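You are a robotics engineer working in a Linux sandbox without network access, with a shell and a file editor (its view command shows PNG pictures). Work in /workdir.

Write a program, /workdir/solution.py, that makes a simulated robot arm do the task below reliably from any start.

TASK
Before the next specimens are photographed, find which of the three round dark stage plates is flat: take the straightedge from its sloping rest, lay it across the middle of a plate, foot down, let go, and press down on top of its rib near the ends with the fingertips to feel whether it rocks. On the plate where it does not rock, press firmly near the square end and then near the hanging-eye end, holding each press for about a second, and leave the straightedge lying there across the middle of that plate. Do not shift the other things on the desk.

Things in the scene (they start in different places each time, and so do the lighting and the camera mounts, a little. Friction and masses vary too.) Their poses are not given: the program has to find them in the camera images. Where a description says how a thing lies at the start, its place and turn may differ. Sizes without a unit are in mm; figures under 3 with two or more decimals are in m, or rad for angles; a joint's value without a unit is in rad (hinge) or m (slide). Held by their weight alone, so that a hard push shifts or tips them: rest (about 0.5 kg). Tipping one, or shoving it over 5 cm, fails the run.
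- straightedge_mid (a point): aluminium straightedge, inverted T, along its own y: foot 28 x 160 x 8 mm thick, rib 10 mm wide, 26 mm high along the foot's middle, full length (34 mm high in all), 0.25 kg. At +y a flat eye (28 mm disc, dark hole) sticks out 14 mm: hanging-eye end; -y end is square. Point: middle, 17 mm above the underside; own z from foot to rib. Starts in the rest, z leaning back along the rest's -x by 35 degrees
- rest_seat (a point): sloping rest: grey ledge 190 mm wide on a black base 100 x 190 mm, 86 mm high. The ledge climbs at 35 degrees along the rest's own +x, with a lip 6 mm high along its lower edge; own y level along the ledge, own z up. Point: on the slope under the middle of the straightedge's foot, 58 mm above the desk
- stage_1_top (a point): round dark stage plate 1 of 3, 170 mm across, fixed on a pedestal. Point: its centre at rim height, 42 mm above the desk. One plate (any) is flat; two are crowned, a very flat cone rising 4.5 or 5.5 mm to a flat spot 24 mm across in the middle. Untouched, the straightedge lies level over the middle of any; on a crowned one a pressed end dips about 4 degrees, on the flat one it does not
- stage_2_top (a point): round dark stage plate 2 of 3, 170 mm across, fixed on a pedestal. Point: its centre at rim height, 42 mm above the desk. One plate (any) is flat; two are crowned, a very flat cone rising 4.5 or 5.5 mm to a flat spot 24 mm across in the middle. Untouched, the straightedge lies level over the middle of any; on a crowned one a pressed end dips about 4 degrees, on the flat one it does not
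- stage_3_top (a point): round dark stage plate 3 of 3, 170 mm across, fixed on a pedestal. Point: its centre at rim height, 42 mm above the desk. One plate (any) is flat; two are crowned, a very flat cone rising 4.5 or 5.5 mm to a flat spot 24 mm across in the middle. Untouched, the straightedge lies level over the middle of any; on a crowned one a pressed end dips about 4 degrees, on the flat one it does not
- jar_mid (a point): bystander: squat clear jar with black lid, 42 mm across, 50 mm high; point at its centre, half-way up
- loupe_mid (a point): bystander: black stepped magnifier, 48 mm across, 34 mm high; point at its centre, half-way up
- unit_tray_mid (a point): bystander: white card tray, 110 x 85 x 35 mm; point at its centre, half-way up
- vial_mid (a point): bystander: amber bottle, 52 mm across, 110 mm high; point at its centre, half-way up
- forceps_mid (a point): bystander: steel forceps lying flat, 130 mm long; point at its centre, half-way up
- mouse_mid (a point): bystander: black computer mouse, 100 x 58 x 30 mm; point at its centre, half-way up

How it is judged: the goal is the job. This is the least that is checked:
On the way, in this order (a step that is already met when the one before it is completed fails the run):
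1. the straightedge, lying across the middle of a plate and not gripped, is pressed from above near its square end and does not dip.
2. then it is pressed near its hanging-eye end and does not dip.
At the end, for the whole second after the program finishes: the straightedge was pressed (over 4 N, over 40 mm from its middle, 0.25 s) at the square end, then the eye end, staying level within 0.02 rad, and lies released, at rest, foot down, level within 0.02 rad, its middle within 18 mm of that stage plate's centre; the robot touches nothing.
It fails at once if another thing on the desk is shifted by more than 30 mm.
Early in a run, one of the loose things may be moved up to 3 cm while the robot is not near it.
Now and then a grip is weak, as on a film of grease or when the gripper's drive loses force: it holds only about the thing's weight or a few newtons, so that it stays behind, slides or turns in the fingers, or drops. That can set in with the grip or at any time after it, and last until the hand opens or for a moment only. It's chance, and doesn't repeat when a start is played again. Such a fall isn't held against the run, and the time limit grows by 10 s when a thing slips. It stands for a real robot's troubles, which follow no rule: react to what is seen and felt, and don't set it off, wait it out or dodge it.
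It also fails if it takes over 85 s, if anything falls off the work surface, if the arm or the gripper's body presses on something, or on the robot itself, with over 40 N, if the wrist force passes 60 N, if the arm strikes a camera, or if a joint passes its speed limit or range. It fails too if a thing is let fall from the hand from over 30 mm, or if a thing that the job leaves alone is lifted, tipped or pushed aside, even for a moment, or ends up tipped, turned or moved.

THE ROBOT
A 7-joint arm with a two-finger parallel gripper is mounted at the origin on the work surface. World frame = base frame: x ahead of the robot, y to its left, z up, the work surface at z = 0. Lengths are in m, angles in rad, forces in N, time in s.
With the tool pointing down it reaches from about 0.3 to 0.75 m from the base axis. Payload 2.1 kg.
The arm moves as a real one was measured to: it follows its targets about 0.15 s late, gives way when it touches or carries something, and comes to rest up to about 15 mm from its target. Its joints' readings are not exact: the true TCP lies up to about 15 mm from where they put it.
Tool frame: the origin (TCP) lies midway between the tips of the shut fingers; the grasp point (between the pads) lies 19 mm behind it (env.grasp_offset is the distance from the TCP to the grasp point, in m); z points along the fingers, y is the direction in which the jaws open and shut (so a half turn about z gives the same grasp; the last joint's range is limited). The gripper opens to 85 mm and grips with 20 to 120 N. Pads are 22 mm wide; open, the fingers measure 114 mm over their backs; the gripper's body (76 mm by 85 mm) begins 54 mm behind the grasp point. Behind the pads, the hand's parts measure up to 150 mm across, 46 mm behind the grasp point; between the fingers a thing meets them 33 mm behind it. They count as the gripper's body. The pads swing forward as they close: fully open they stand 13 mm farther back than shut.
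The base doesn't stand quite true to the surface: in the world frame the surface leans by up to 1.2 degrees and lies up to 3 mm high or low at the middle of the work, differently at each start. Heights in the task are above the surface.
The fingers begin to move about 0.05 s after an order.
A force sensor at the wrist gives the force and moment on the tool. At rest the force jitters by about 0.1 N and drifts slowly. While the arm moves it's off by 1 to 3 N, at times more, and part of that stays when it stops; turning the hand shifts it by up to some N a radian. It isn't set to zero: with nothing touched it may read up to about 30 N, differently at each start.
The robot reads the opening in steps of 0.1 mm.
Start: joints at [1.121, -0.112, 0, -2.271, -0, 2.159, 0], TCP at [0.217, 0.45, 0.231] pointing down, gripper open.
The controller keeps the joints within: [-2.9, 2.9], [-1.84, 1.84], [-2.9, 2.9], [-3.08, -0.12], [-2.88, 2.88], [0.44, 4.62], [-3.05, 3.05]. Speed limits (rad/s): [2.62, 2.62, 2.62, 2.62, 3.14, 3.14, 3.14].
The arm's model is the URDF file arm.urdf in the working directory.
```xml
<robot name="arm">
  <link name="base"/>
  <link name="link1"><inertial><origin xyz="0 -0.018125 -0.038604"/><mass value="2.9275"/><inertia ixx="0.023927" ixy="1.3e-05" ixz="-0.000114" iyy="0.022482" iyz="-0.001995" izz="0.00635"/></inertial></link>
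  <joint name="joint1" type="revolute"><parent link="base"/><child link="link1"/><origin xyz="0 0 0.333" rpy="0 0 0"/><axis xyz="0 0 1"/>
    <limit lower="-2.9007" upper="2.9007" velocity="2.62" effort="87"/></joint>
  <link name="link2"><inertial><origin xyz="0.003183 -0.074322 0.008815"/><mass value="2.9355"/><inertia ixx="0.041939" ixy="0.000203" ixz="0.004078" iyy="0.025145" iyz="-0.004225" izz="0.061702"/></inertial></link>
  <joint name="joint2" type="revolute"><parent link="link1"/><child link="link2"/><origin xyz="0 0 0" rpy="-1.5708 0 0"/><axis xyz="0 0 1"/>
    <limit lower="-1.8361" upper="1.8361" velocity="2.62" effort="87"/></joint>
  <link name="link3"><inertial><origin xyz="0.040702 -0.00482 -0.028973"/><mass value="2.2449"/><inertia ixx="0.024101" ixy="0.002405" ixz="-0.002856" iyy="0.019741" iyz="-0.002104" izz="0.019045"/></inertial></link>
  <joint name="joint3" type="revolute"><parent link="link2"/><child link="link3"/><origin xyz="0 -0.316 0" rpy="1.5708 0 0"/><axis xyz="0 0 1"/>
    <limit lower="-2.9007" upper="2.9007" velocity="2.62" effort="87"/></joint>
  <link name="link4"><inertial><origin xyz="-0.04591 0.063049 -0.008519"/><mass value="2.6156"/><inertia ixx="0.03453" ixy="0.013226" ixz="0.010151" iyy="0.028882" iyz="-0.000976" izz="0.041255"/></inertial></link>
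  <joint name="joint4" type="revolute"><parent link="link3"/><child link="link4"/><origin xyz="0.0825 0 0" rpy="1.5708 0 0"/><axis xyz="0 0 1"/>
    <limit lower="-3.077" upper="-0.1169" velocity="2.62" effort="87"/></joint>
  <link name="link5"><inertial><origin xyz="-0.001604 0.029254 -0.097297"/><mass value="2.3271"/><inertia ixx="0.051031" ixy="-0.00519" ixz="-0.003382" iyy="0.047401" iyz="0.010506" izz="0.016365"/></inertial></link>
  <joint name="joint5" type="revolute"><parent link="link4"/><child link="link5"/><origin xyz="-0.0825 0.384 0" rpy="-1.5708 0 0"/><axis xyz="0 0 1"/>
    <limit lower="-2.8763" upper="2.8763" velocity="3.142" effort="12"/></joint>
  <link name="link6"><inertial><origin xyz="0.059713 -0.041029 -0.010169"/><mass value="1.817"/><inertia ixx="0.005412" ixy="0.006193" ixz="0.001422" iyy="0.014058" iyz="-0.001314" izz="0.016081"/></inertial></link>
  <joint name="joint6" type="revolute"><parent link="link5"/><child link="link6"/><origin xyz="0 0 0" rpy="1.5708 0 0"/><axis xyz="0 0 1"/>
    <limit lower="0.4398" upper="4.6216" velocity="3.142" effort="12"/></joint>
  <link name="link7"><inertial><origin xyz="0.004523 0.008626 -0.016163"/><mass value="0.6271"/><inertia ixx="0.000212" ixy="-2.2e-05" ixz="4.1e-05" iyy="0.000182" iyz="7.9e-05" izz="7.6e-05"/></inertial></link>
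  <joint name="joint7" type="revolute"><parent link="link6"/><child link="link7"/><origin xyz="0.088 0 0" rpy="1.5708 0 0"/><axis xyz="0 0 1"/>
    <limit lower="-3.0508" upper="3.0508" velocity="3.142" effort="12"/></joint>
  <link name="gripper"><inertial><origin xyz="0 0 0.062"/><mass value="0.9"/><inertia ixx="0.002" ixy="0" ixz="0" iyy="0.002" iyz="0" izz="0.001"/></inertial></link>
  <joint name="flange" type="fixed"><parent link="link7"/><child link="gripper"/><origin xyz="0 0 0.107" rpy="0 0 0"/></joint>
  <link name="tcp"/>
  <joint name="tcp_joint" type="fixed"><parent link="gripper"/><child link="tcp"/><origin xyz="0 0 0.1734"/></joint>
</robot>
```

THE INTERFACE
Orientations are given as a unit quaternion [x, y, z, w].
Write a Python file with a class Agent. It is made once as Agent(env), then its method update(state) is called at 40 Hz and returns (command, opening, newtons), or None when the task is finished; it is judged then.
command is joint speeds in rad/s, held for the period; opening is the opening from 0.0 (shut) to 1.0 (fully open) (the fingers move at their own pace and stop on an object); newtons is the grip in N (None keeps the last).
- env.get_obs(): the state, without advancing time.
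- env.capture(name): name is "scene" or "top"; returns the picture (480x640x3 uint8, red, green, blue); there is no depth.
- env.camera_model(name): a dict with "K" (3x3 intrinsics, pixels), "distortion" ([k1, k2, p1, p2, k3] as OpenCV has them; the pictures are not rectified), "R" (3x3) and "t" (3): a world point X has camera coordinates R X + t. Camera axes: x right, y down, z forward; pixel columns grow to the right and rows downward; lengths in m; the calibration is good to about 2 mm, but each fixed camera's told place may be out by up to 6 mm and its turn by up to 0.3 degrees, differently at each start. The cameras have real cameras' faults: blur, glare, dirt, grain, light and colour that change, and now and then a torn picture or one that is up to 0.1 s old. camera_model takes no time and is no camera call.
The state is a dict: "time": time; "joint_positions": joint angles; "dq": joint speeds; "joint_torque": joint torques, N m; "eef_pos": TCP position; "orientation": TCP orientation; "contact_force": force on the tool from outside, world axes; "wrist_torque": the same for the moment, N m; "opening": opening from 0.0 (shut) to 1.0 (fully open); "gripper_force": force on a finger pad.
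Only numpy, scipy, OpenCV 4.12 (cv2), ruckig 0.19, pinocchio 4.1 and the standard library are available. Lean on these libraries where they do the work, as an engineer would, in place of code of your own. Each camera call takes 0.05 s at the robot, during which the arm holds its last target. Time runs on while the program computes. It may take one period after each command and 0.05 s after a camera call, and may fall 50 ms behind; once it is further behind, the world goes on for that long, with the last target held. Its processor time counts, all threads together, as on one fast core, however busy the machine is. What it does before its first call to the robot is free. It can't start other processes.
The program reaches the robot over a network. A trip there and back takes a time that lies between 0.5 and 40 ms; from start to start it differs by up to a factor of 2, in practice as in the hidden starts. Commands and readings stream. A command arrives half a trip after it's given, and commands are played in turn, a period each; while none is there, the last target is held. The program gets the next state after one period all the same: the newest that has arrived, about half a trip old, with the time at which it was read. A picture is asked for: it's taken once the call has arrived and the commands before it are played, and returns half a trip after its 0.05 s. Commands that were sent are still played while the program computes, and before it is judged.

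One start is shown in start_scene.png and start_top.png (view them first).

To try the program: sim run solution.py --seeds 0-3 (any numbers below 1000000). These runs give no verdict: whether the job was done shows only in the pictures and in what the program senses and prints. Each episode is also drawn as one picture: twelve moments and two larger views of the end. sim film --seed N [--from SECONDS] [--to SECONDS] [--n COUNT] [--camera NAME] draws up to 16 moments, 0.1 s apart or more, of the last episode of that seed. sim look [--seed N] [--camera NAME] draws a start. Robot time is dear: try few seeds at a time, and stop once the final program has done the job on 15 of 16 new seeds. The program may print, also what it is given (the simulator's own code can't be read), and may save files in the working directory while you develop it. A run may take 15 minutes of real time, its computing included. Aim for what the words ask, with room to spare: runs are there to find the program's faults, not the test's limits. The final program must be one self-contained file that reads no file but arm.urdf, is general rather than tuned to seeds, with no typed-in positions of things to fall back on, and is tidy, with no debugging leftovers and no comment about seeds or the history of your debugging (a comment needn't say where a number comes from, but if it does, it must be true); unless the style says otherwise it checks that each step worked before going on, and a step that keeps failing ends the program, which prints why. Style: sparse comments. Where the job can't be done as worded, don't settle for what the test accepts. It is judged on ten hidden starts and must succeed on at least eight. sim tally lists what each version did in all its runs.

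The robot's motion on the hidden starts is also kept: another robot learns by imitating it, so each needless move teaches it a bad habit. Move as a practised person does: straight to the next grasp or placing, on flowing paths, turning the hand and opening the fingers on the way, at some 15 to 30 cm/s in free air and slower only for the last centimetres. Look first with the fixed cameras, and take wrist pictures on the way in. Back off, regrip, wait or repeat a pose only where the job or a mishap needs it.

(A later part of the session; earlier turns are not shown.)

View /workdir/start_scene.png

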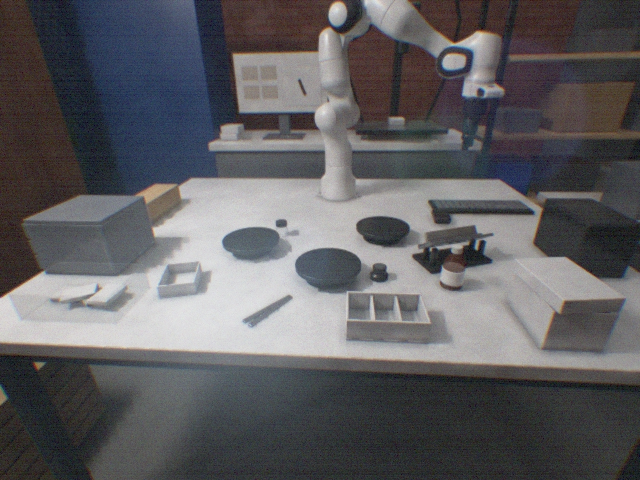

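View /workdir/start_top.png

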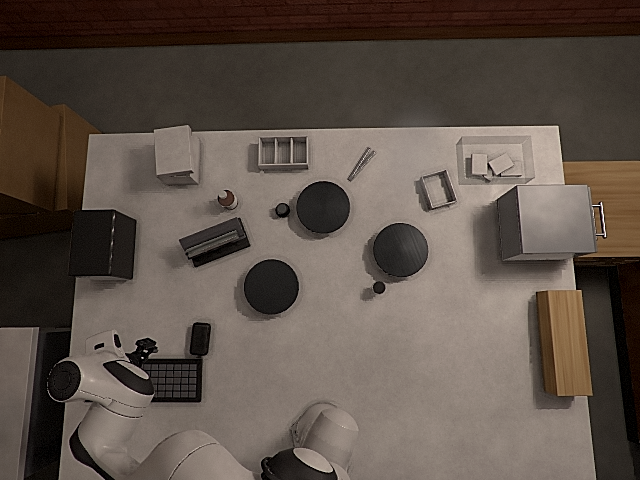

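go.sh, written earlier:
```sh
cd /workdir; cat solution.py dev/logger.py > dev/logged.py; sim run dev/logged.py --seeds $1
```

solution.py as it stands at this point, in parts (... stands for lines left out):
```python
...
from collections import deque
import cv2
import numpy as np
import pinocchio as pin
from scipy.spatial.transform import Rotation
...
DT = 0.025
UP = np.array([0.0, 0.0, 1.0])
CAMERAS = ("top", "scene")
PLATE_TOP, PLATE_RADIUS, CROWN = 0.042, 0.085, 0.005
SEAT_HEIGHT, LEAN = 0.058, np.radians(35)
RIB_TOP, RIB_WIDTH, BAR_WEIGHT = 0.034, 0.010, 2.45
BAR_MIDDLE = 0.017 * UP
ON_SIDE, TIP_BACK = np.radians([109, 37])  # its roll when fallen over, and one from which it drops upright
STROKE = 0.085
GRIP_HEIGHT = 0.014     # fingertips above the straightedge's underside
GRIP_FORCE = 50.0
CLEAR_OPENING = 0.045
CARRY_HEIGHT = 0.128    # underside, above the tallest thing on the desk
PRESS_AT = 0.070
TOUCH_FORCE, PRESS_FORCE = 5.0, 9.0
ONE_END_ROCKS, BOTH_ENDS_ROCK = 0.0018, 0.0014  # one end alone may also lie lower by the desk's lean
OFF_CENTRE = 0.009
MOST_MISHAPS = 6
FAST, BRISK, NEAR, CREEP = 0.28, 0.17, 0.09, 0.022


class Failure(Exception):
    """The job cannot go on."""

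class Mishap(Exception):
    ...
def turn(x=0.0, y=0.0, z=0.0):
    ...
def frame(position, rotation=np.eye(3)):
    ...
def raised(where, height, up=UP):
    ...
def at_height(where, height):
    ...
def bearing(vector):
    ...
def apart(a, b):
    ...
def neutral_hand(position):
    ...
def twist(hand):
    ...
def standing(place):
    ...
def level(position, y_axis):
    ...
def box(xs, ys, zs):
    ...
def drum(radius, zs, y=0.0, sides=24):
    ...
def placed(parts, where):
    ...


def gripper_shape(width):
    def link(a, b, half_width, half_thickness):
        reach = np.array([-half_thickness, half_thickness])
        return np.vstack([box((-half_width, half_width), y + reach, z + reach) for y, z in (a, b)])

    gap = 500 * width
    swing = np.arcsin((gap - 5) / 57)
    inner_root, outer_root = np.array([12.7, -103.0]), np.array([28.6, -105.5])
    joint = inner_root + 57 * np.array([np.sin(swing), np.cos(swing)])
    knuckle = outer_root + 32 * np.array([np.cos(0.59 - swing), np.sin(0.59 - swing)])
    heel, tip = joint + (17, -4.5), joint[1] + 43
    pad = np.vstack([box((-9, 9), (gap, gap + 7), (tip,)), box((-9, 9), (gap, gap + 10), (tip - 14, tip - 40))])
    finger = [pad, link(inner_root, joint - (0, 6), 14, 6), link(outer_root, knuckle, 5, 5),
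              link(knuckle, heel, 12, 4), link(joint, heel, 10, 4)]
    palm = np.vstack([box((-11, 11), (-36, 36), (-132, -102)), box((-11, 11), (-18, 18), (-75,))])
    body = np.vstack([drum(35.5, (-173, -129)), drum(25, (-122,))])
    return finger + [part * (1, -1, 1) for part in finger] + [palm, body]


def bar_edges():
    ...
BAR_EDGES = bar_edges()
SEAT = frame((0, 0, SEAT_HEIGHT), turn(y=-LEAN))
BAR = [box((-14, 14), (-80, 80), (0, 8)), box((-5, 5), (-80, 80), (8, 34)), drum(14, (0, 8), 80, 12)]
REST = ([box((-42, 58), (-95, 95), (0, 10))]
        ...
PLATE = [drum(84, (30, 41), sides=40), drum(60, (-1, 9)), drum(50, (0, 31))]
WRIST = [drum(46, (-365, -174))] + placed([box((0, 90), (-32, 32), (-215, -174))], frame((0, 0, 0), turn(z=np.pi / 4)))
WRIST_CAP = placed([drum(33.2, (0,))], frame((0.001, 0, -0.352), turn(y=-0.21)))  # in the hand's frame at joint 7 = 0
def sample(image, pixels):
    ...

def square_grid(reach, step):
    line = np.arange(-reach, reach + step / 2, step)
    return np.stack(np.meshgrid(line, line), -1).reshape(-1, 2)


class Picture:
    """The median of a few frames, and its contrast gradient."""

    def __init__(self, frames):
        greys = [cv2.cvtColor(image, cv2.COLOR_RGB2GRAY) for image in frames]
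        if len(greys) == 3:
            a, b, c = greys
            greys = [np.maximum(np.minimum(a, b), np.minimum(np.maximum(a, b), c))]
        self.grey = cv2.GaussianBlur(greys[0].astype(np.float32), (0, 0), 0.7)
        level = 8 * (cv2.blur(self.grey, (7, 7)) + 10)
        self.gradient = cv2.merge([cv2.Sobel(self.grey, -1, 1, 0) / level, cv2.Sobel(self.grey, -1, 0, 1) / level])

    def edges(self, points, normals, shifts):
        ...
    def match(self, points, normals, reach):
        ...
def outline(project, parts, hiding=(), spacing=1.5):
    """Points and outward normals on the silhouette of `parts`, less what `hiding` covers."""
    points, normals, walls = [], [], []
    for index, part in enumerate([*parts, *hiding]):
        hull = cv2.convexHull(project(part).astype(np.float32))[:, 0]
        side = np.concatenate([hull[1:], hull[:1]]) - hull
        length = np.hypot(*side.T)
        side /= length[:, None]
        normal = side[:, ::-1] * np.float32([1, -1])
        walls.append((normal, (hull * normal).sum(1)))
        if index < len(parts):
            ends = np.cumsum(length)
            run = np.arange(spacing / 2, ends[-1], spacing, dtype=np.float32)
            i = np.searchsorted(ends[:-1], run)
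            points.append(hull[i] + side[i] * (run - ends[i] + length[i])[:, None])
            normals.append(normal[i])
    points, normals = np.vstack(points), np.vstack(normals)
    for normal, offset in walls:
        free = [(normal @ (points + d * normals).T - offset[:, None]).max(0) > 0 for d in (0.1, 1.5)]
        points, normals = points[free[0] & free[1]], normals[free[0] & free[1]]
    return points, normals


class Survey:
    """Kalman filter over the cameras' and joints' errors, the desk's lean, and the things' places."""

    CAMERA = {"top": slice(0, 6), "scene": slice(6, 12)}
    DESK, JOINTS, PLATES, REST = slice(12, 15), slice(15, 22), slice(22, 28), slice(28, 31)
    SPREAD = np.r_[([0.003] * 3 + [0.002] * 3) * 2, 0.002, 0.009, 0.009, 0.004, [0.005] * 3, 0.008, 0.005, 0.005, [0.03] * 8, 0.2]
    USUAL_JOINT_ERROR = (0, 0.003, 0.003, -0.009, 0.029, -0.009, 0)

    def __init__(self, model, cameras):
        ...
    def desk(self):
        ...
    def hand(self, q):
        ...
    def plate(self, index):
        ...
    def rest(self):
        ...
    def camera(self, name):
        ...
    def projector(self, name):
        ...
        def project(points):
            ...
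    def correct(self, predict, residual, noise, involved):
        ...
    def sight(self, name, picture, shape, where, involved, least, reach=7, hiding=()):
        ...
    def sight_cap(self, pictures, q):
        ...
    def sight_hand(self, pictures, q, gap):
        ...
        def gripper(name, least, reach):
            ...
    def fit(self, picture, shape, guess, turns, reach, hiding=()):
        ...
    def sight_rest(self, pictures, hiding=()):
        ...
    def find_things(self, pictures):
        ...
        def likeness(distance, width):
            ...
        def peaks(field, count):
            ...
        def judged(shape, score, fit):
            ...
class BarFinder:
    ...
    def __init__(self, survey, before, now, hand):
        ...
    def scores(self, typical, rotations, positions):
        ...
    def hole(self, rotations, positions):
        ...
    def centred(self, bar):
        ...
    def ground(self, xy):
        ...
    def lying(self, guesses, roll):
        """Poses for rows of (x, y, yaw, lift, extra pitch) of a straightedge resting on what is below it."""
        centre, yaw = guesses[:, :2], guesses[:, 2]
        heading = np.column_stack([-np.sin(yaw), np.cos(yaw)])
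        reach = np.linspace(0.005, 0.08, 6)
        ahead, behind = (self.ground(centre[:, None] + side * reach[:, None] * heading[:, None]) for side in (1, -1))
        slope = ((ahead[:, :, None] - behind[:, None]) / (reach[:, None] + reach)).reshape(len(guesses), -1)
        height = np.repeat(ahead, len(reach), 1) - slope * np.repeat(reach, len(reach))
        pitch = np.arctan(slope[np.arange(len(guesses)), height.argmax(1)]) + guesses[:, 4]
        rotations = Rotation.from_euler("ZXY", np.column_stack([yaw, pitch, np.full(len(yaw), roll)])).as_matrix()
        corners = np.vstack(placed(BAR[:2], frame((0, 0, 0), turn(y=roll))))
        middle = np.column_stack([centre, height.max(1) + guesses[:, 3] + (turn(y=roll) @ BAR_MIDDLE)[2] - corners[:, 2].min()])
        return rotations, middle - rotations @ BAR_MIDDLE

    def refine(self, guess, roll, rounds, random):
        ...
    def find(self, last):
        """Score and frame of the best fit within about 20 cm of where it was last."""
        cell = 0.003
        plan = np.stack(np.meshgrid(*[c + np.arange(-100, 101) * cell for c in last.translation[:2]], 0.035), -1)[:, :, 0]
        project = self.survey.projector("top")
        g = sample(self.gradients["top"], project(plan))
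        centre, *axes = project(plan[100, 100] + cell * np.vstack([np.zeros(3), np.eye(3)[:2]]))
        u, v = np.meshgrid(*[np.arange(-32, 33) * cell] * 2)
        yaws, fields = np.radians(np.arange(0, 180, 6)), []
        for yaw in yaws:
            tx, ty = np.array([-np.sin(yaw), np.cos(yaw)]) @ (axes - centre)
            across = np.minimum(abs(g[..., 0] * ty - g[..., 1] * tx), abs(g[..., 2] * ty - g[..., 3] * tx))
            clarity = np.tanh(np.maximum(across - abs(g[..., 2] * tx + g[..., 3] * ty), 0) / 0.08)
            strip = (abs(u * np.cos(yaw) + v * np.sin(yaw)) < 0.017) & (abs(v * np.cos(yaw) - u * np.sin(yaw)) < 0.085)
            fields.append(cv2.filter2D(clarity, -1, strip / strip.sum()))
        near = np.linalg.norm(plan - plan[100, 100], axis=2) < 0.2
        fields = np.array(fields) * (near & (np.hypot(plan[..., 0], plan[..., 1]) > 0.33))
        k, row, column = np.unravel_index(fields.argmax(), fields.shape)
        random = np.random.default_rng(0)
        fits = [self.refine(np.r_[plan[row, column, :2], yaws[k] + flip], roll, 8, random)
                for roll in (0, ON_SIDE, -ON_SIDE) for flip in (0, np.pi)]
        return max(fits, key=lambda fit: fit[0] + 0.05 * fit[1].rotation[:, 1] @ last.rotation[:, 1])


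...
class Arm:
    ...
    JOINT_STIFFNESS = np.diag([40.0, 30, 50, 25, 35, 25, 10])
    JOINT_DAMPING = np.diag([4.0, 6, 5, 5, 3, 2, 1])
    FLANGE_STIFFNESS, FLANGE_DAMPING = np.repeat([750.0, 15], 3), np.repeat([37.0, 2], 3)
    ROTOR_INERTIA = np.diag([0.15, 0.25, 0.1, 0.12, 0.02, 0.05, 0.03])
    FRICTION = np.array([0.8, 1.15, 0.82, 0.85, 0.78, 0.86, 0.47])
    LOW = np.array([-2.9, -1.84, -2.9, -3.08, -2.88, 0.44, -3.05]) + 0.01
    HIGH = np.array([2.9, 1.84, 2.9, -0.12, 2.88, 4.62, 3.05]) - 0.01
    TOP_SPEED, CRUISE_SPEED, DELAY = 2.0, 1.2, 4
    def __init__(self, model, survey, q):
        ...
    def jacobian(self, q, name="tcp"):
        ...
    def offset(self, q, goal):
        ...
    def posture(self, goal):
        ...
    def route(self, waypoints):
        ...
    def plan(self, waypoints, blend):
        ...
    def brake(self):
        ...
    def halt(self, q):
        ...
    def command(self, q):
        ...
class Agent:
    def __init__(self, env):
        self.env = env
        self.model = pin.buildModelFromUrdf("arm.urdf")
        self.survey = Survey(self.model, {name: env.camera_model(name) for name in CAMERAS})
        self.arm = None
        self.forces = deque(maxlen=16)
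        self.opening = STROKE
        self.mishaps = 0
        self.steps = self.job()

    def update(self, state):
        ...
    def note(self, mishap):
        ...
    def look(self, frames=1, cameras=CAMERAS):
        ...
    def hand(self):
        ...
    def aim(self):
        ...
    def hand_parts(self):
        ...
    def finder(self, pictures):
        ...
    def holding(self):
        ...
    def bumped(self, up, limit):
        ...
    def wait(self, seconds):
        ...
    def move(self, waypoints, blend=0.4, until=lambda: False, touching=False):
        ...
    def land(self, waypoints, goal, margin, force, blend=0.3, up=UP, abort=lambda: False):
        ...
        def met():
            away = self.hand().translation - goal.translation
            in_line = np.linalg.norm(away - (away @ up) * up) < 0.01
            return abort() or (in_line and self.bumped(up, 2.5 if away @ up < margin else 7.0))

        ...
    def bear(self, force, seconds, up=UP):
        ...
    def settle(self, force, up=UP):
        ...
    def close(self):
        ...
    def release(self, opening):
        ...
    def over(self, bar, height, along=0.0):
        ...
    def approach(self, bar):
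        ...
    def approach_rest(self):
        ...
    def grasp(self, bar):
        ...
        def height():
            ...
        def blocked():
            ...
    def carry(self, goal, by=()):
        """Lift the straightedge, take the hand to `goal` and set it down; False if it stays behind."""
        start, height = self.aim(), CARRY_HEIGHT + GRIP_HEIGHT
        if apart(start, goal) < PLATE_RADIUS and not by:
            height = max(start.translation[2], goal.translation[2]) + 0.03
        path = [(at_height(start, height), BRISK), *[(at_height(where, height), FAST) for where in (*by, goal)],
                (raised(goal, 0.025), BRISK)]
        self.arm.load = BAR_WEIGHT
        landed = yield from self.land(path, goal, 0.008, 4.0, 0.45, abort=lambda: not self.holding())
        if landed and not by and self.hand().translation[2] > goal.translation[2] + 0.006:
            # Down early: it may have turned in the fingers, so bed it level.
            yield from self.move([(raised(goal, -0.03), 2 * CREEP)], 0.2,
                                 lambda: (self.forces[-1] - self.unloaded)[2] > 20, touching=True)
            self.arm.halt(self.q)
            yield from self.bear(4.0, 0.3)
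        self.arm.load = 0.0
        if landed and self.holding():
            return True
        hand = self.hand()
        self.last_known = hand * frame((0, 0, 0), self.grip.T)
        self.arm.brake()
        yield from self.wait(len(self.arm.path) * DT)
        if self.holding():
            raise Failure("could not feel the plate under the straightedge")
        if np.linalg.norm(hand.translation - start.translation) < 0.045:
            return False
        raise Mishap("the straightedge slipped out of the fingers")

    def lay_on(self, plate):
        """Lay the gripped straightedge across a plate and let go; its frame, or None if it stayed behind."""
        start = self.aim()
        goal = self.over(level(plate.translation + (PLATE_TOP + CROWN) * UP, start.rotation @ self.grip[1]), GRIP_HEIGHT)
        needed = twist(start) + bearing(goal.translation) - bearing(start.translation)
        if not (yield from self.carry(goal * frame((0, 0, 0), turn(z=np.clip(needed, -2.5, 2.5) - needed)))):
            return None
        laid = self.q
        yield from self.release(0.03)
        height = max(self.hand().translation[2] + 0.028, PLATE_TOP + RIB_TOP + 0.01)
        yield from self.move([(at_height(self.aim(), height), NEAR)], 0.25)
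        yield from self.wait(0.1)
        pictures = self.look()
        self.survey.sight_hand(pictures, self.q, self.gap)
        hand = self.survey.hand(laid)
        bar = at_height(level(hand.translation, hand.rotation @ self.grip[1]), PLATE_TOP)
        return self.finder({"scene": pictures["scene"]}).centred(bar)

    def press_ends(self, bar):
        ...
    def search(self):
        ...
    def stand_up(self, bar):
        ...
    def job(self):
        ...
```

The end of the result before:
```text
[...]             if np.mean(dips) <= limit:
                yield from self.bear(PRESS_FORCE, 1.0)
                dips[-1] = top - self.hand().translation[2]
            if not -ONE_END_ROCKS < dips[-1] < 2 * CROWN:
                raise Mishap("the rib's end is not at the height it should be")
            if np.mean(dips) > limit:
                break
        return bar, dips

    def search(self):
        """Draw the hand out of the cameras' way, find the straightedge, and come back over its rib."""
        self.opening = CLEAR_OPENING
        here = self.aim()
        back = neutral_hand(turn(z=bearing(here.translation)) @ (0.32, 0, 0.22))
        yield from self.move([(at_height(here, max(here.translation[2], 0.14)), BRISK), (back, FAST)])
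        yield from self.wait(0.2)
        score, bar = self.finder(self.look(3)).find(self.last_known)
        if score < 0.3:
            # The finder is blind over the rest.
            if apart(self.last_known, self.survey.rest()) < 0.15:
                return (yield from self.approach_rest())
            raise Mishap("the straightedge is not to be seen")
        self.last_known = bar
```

```bash
cd /workdir && sed -n 900,990p solution.py; cat dev/logger.py; cat dev/go.sh; awk 'length>120{print FILENAME": "FNR": "length}' solution.py
```

```text
        self.last_known = bar
        if bar.rotation[2, 2] < 0.3:
            yield from self.stand_up(bar)
            return (yield from self.search())
        yield from self.approach(bar)
        self.survey.sight_hand(self.look(), self.q, self.gap)
        return bar

    def stand_up(self, bar):
        """Take a straightedge that lies on its side by the foot's raised edge, and tip it upright on a plate."""
        side = np.sign(bar.rotation[2, 0])
        to_edge = frame((side * (0.014 - RIB_TOP), 0, 0.004), turn(y=side * np.pi / 2))
        edge = bar * to_edge
        yield from self.approach(edge)
        self.survey.sight_hand(self.look(), self.q, self.gap)
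        self.opening = 0.034
        flank, up = self.over(edge, RIB_TOP - 0.009), edge.rotation[:, 2]
        if not (yield from self.land([(raised(flank, 0.025, up), NEAR)], flank, 0.008, 4.0, up=up)):
            raise Mishap("the fingers missed the fallen straightedge")
        yield from self.move([(raised(self.aim(), 0.002, up), CREEP)], 0.2)
        yield from self.close()
        if not self.holding():
            raise Mishap("the fingers did not get the foot's edge")

        # The hand ends up leaning far over, toward the base, which needs the farthest plate.
        centre = max((self.survey.plate(i).translation for i in range(3)), key=np.linalg.norm)
        outward = turn(z=bearing(centre))
        leaning = frame(centre + outward @ (0.02, 0, PLATE_TOP + 0.011),
                        outward @ turn(z=np.pi * (side > 0)) @ turn(y=-side * TIP_BACK))
        goal = self.over(leaning * to_edge, RIB_TOP - 0.007)
        if not (yield from self.carry(goal, [neutral_hand((self.aim().translation + goal.translation) / 2)])):
            raise Mishap("the fallen straightedge stayed behind")
        self.last_known = leaning
        yield from self.release(0.014)
        yield from self.move([(raised(self.aim(), -0.03, goal.rotation[:, 2]), NEAR)], 0.3)

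    def job(self):
        survey = self.survey
        for _ in range(3):
            self.before = self.look(3)
            if survey.find_things(self.before):
                break
        else:
            raise Failure("could not see the three plates and the rest")
        survey.sight_cap(self.before, self.q)
        bar = yield from self.approach_rest()
        rocked = {}
        while True:
            try:
                if bar is None:
                    bar = yield from self.search()
                if len(rocked) == 3:
                    self.note("it rocked on all three plates")
                    del rocked[min(rocked, key=rocked.get)]
                index = min({0, 1, 2} - set(rocked), key=lambda i: apart(survey.plate(i), bar))
                self.last_known = bar
                yield from self.grasp(bar)
                laid = yield from self.lay_on(survey.plate(index))
                if laid is None:
                    self.note("the straightedge stayed behind")
                    continue
                self.last_known = bar = laid
                if apart(bar, survey.plate(index)) > OFF_CENTRE:
                    self.note("the straightedge lies off the plate's middle")
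                    continue
                bar, dips = yield from self.press_ends(bar)
                flat = len(dips) == 2 and np.mean(dips) <= BOTH_ENDS_ROCK
                x, y, _ = survey.plate(index).translation
                print(f"The plate at ({x:.2f}, {y:.2f}) is {'flat' if flat else 'crowned'}: "
                      f"dip {1000 * np.mean(dips):.1f} mm.")
                if not flat:
                    rocked[index] = np.mean(dips)
                    continue
                yield from self.move([(raised(self.aim(), 0.06), BRISK)])
                bar = self.finder(self.look(cameras=["scene"])).centred(bar)
                if apart(bar, survey.plate(index)) < 1.5 * OFF_CENTRE:
                    return
                self.note("the straightedge moved under the presses")
            except Mishap as mishap:
                self.note(mishap)
                bar = None

import pickle, glob, time as _time, os, inspect
_Agent=Agent
class _Env:
    def __init__(s,env,ag): s.e=env; s.ag=ag
    def camera_model(s,n): return s.e.camera_model(n)
    def get_obs(s): return s.e.get_obs()
    def capture(s,n):
        im=s.e.capture(n); s.ag._pics.append(dict(n=n,im=im,st=s.ag._st,x=s.ag.survey.x.copy(),tag=s.ag._tag())); return im
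_m=Picture.match; _c=Survey.correct; _last=[None]
def _match(s,*a,**k):
    r=_m(s,*a,**k); _last[0]=r; return r
Picture.match=_match
_s=Survey.sight
def _sight(s,name,pic,shape,*a,**k):
    r=_s(s,name,pic,shape,*a,**k)
    kind='rest' if shape is REST else 'plate' if shape is PLATE else 'cap' if shape is WRIST_CAP else 'hand'
    if kind!='plate' and kind!='rest' and abs(_last[0][0]).max()>2.9 or not r: print(f'   {kind}/{name} {np.round(_last[0][0],1)} {_last[0][1]:.2f} {"" if r else "REJECTED"}')
    return r
Survey.sight=_sight
_cen=BarFinder.centred
def _centred(s,bar):
    r=_cen(s,bar); i=min(range(3),key=lambda i:apart(r,s.survey.plate(i)))
    print('   along',None if r is bar else round(1e3*bar.actInv(r.translation)[1]),'offset',np.round(1e3*(r.translation-s.survey.plate(i).translation),1)); return r
BarFinder.centred=_centred
_fi=BarFinder.find
def _find(s,last):
    r=_fi(s,last); print('   found',round(r[0],2),r[1].translation.round(3),Rotation.from_matrix(r[1].rotation).as_euler('ZXY',True).round()); return r
BarFinder.find=_find
_sr=Survey.sight_rest
def _rest(s,p,h=()):
    a=s.x[s.REST].copy(); r=_sr(s,p,h); d=s.x[s.REST]-a
    if len(h) and np.hypot(*d[:2])>.003: print('   REST MOVED',np.round(d*1e3))
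    return r
Survey.sight_rest=_rest
class Agent(_Agent):
    def __init__(s,env):
        s._pics=[]; s._log=[]; super().__init__(_Env(env,s))
    def _tag(s):
        g=s.steps; o=[]
        while g is not None and hasattr(g,'gi_code'):
            o.append(g.gi_code.co_name); g=None if g.gi_running else g.gi_yieldfrom
        return '/'.join(o[1:])
    def update(s,st):
        s._st=st; t=_time.process_time(); r=super().update(st)
        s._log.append(dict(st,qr=s.arm.q.copy(),qt=s.arm.target.copy(),pr=s.aim().homogeneous,pm=s.hand().homogeneous,tag=s._tag(),op=s.opening,push=s.arm.push.copy(),trim=s.arm.trim.copy(),cpu=_time.process_time()-t,x=s.survey.x.copy()))
        if r is None:
            for n in CAMERAS: s.env.capture(n)
            c=s.survey.cameras; key=f"{int(abs(c['top']['t'][0])*1e7)%100000:05d}"
            k=len(glob.glob(f'/workdir/dev/data/r{key}_*')); fn=f'/workdir/dev/data/r{key}_{k}.pkl'
            pickle.dump(dict(log=s._log,pics=s._pics,cams=c),open(fn,'wb')); print('log',os.path.basename(fn))
        return r
cd /workdir; cat solution.py dev/logger.py > dev/logged.py; sim run dev/logged.py --seeds $1
solution.py: 219: 130
solution.py: 458: 128
solution.py: 477: 122
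solution.py: 847: 121
```

```bash
cd /workdir && cp solution.py dev/prev_solution.py && python3 - <<'E'
s=open('solution.py').read()
def rep(a,b):
    global s
    assert s.count(a)==1,(a,s.count(a)); s=s.replace(a,b)
rep('''            return abort() or (in_line and self.bumped(up, 2.5 if away @ up < margin else 7.0))
''','''            sinking = (self.survey.hand(self.arm.path[0]).translation - self.aim().translation) @ up < 0
            return abort() or (in_line and sinking and self.bumped(up, 2.5 if away @ up < margin else 7.0))
''')
rep('''[(raised(goal, -0.03), 2 * CREEP)], 0.2,
                                 lambda: (self.forces[-1] - self.unloaded)[2] > 20, touching=True)''',
'''[(raised(goal, -0.03), CREEP)], 0.2,
                                 lambda: (self.forces[-1] - self.unloaded)[2] > 18, touching=True)''')
rep('''    SPREAD = np.r_[([0.003] * 3 + [0.002] * 3) * 2, 0.002, 0.009, 0.009, 0.004, [0.005] * 3, 0.008, 0.005, 0.005, [0.03] * 8, 0.2]
''','''    SPREAD = np.r_[([0.003] * 3 + [0.002] * 3) * 2, 0.002, 0.009, 0.009,
                   0.004, 0.005, 0.005, 0.005, 0.008, 0.005, 0.005, [0.03] * 8, 0.2]
''')
rep('''        level = 8 * (cv2.blur(self.grey, (7, 7)) + 10)
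        self.gradient = cv2.merge([cv2.Sobel(self.grey, -1, 1, 0) / level, cv2.Sobel(self.grey, -1, 0, 1) / level])''',
'''        light = 8 * (cv2.blur(self.grey, (7, 7)) + 10)
        self.gradient = cv2.merge([cv2.Sobel(self.grey, -1, 1, 0) / light, cv2.Sobel(self.grey, -1, 0, 1) / light])''')
rep('"""The median of a few frames, and its contrast gradient."""','"""One frame or the median of three, and its contrast gradient."""')
rep('''    gap = 500 * width
    swing = np.arcsin((gap - 5) / 57)''','''    half = 1000 * width / 2
    swing = np.arcsin((half - 5) / 57)''')
rep('''(gap, gap + 7), (tip,)), box((-9, 9), (gap, gap + 10),''','''(half, half + 7), (tip,)), box((-9, 9), (half, half + 10),''')
rep('''        middle = np.column_stack([centre, height.max(1) + guesses[:, 3] + (turn(y=roll) @ BAR_MIDDLE)[2] - corners[:, 2].min()])
''','''        above_ground = (turn(y=roll) @ BAR_MIDDLE)[2] - corners[:, 2].min()
        middle = np.column_stack([centre, height.max(1) + guesses[:, 3] + above_ground])
''')
rep('''        plan = np.stack(np.meshgrid(*[c + np.arange(-100, 101) * cell for c in last.translation[:2]], 0.035), -1)[:, :, 0]
''','''        lines = [c + np.arange(-100, 101) * cell for c in last.translation[:2]]
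        plan = np.stack(np.meshgrid(*lines, 0.035), -1)[:, :, 0]
''')
rep('''        goal = self.over(level(plate.translation + (PLATE_TOP + CROWN) * UP, start.rotation @ self.grip[1]), GRIP_HEIGHT)
''','''        across = level(plate.translation + (PLATE_TOP + CROWN) * UP, start.rotation @ self.grip[1])
        goal = self.over(across, GRIP_HEIGHT)
''')
rep('''        self.arm = None
        self.forces = deque(maxlen=16)
''','''        self.arm = self.q = self.gap = None
        self.forces, self.unloaded = deque(maxlen=16), np.zeros(3)
        self.before = None      # the pictures of the start
        self.grip = None        # the hand's rotation in the straightedge's frame
        self.last_known = None  # the straightedge's frame, for a search to start from
''')
rep('''        if bar.rotation[2, 2] < 0.3:
''','''        if bar.rotation[2, 2] < 0.3:
            self.note("the straightedge lies on its side")
''')
rep("MOST_MISHAPS = 6","MOST_MISHAPS = 7")
open('solution.py','w').write(s)
E
awk 'length>120{print FILENAME": "FNR": "length}' solution.py; python3 -c "import solution; print(len(solution.Survey.SPREAD))"; cat dev/turner.py
cat solution.py dev/logger.py dev/turner.py > dev/turned.py; sim run dev/turned.py --seeds 104-105
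```

```text
31

_Logged=Agent
class Agent(_Logged):
    """Development only: makes the first grip askew about the jaw axis."""
    _first=True
    def grasp(s,bar):
        if s._first: s._first=False; bar=bar*frame((0,0,.016),turn(x=np.random.default_rng().choice([-.35,.35])))*frame((0,0,-.014))
        yield from super().grasp(bar)
seed 104: ran (17.75 s, 0.22 s of it while the program computed)
  peaks (forces smoothed over 0.04 s; joint_speed as a share of its limit): {'wrist_N': 17.19, 'joint_speed': 0.41}
  printed:
       along 2 offset [ 5.   6.4 42. ]
    The plate at (0.47, 0.03) is flat: dip 0.1 mm.
       along 0 offset [ 5.   6.4 42.3]
    log r36805_3.pkl
seed 105: ran (22.62 s, 0.2 s of it while the program computed)
  peaks (forces smoothed over 0.04 s; joint_speed as a share of its limit): {'wrist_N': 11.75, 'joint_speed': 0.46}
  printed:
       cap/top [-0.4 -3.6] 0.92 
       hand/top [ 0.2 -0.8] 0.20 REJECTED
       along -4 offset [ 5.2 -5.2 42. ]
    The plate at (0.58, -0.08) is flat: dip 0.1 mm.
       along -4 offset [ 3.3 -8.7 41.5]
    log r19240_3.pkl
seed 104 drawn, picture: /workdir/pics/film_86_104.png
seed 105 drawn, picture: /workdir/pics/film_86_105.png
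2 run
```

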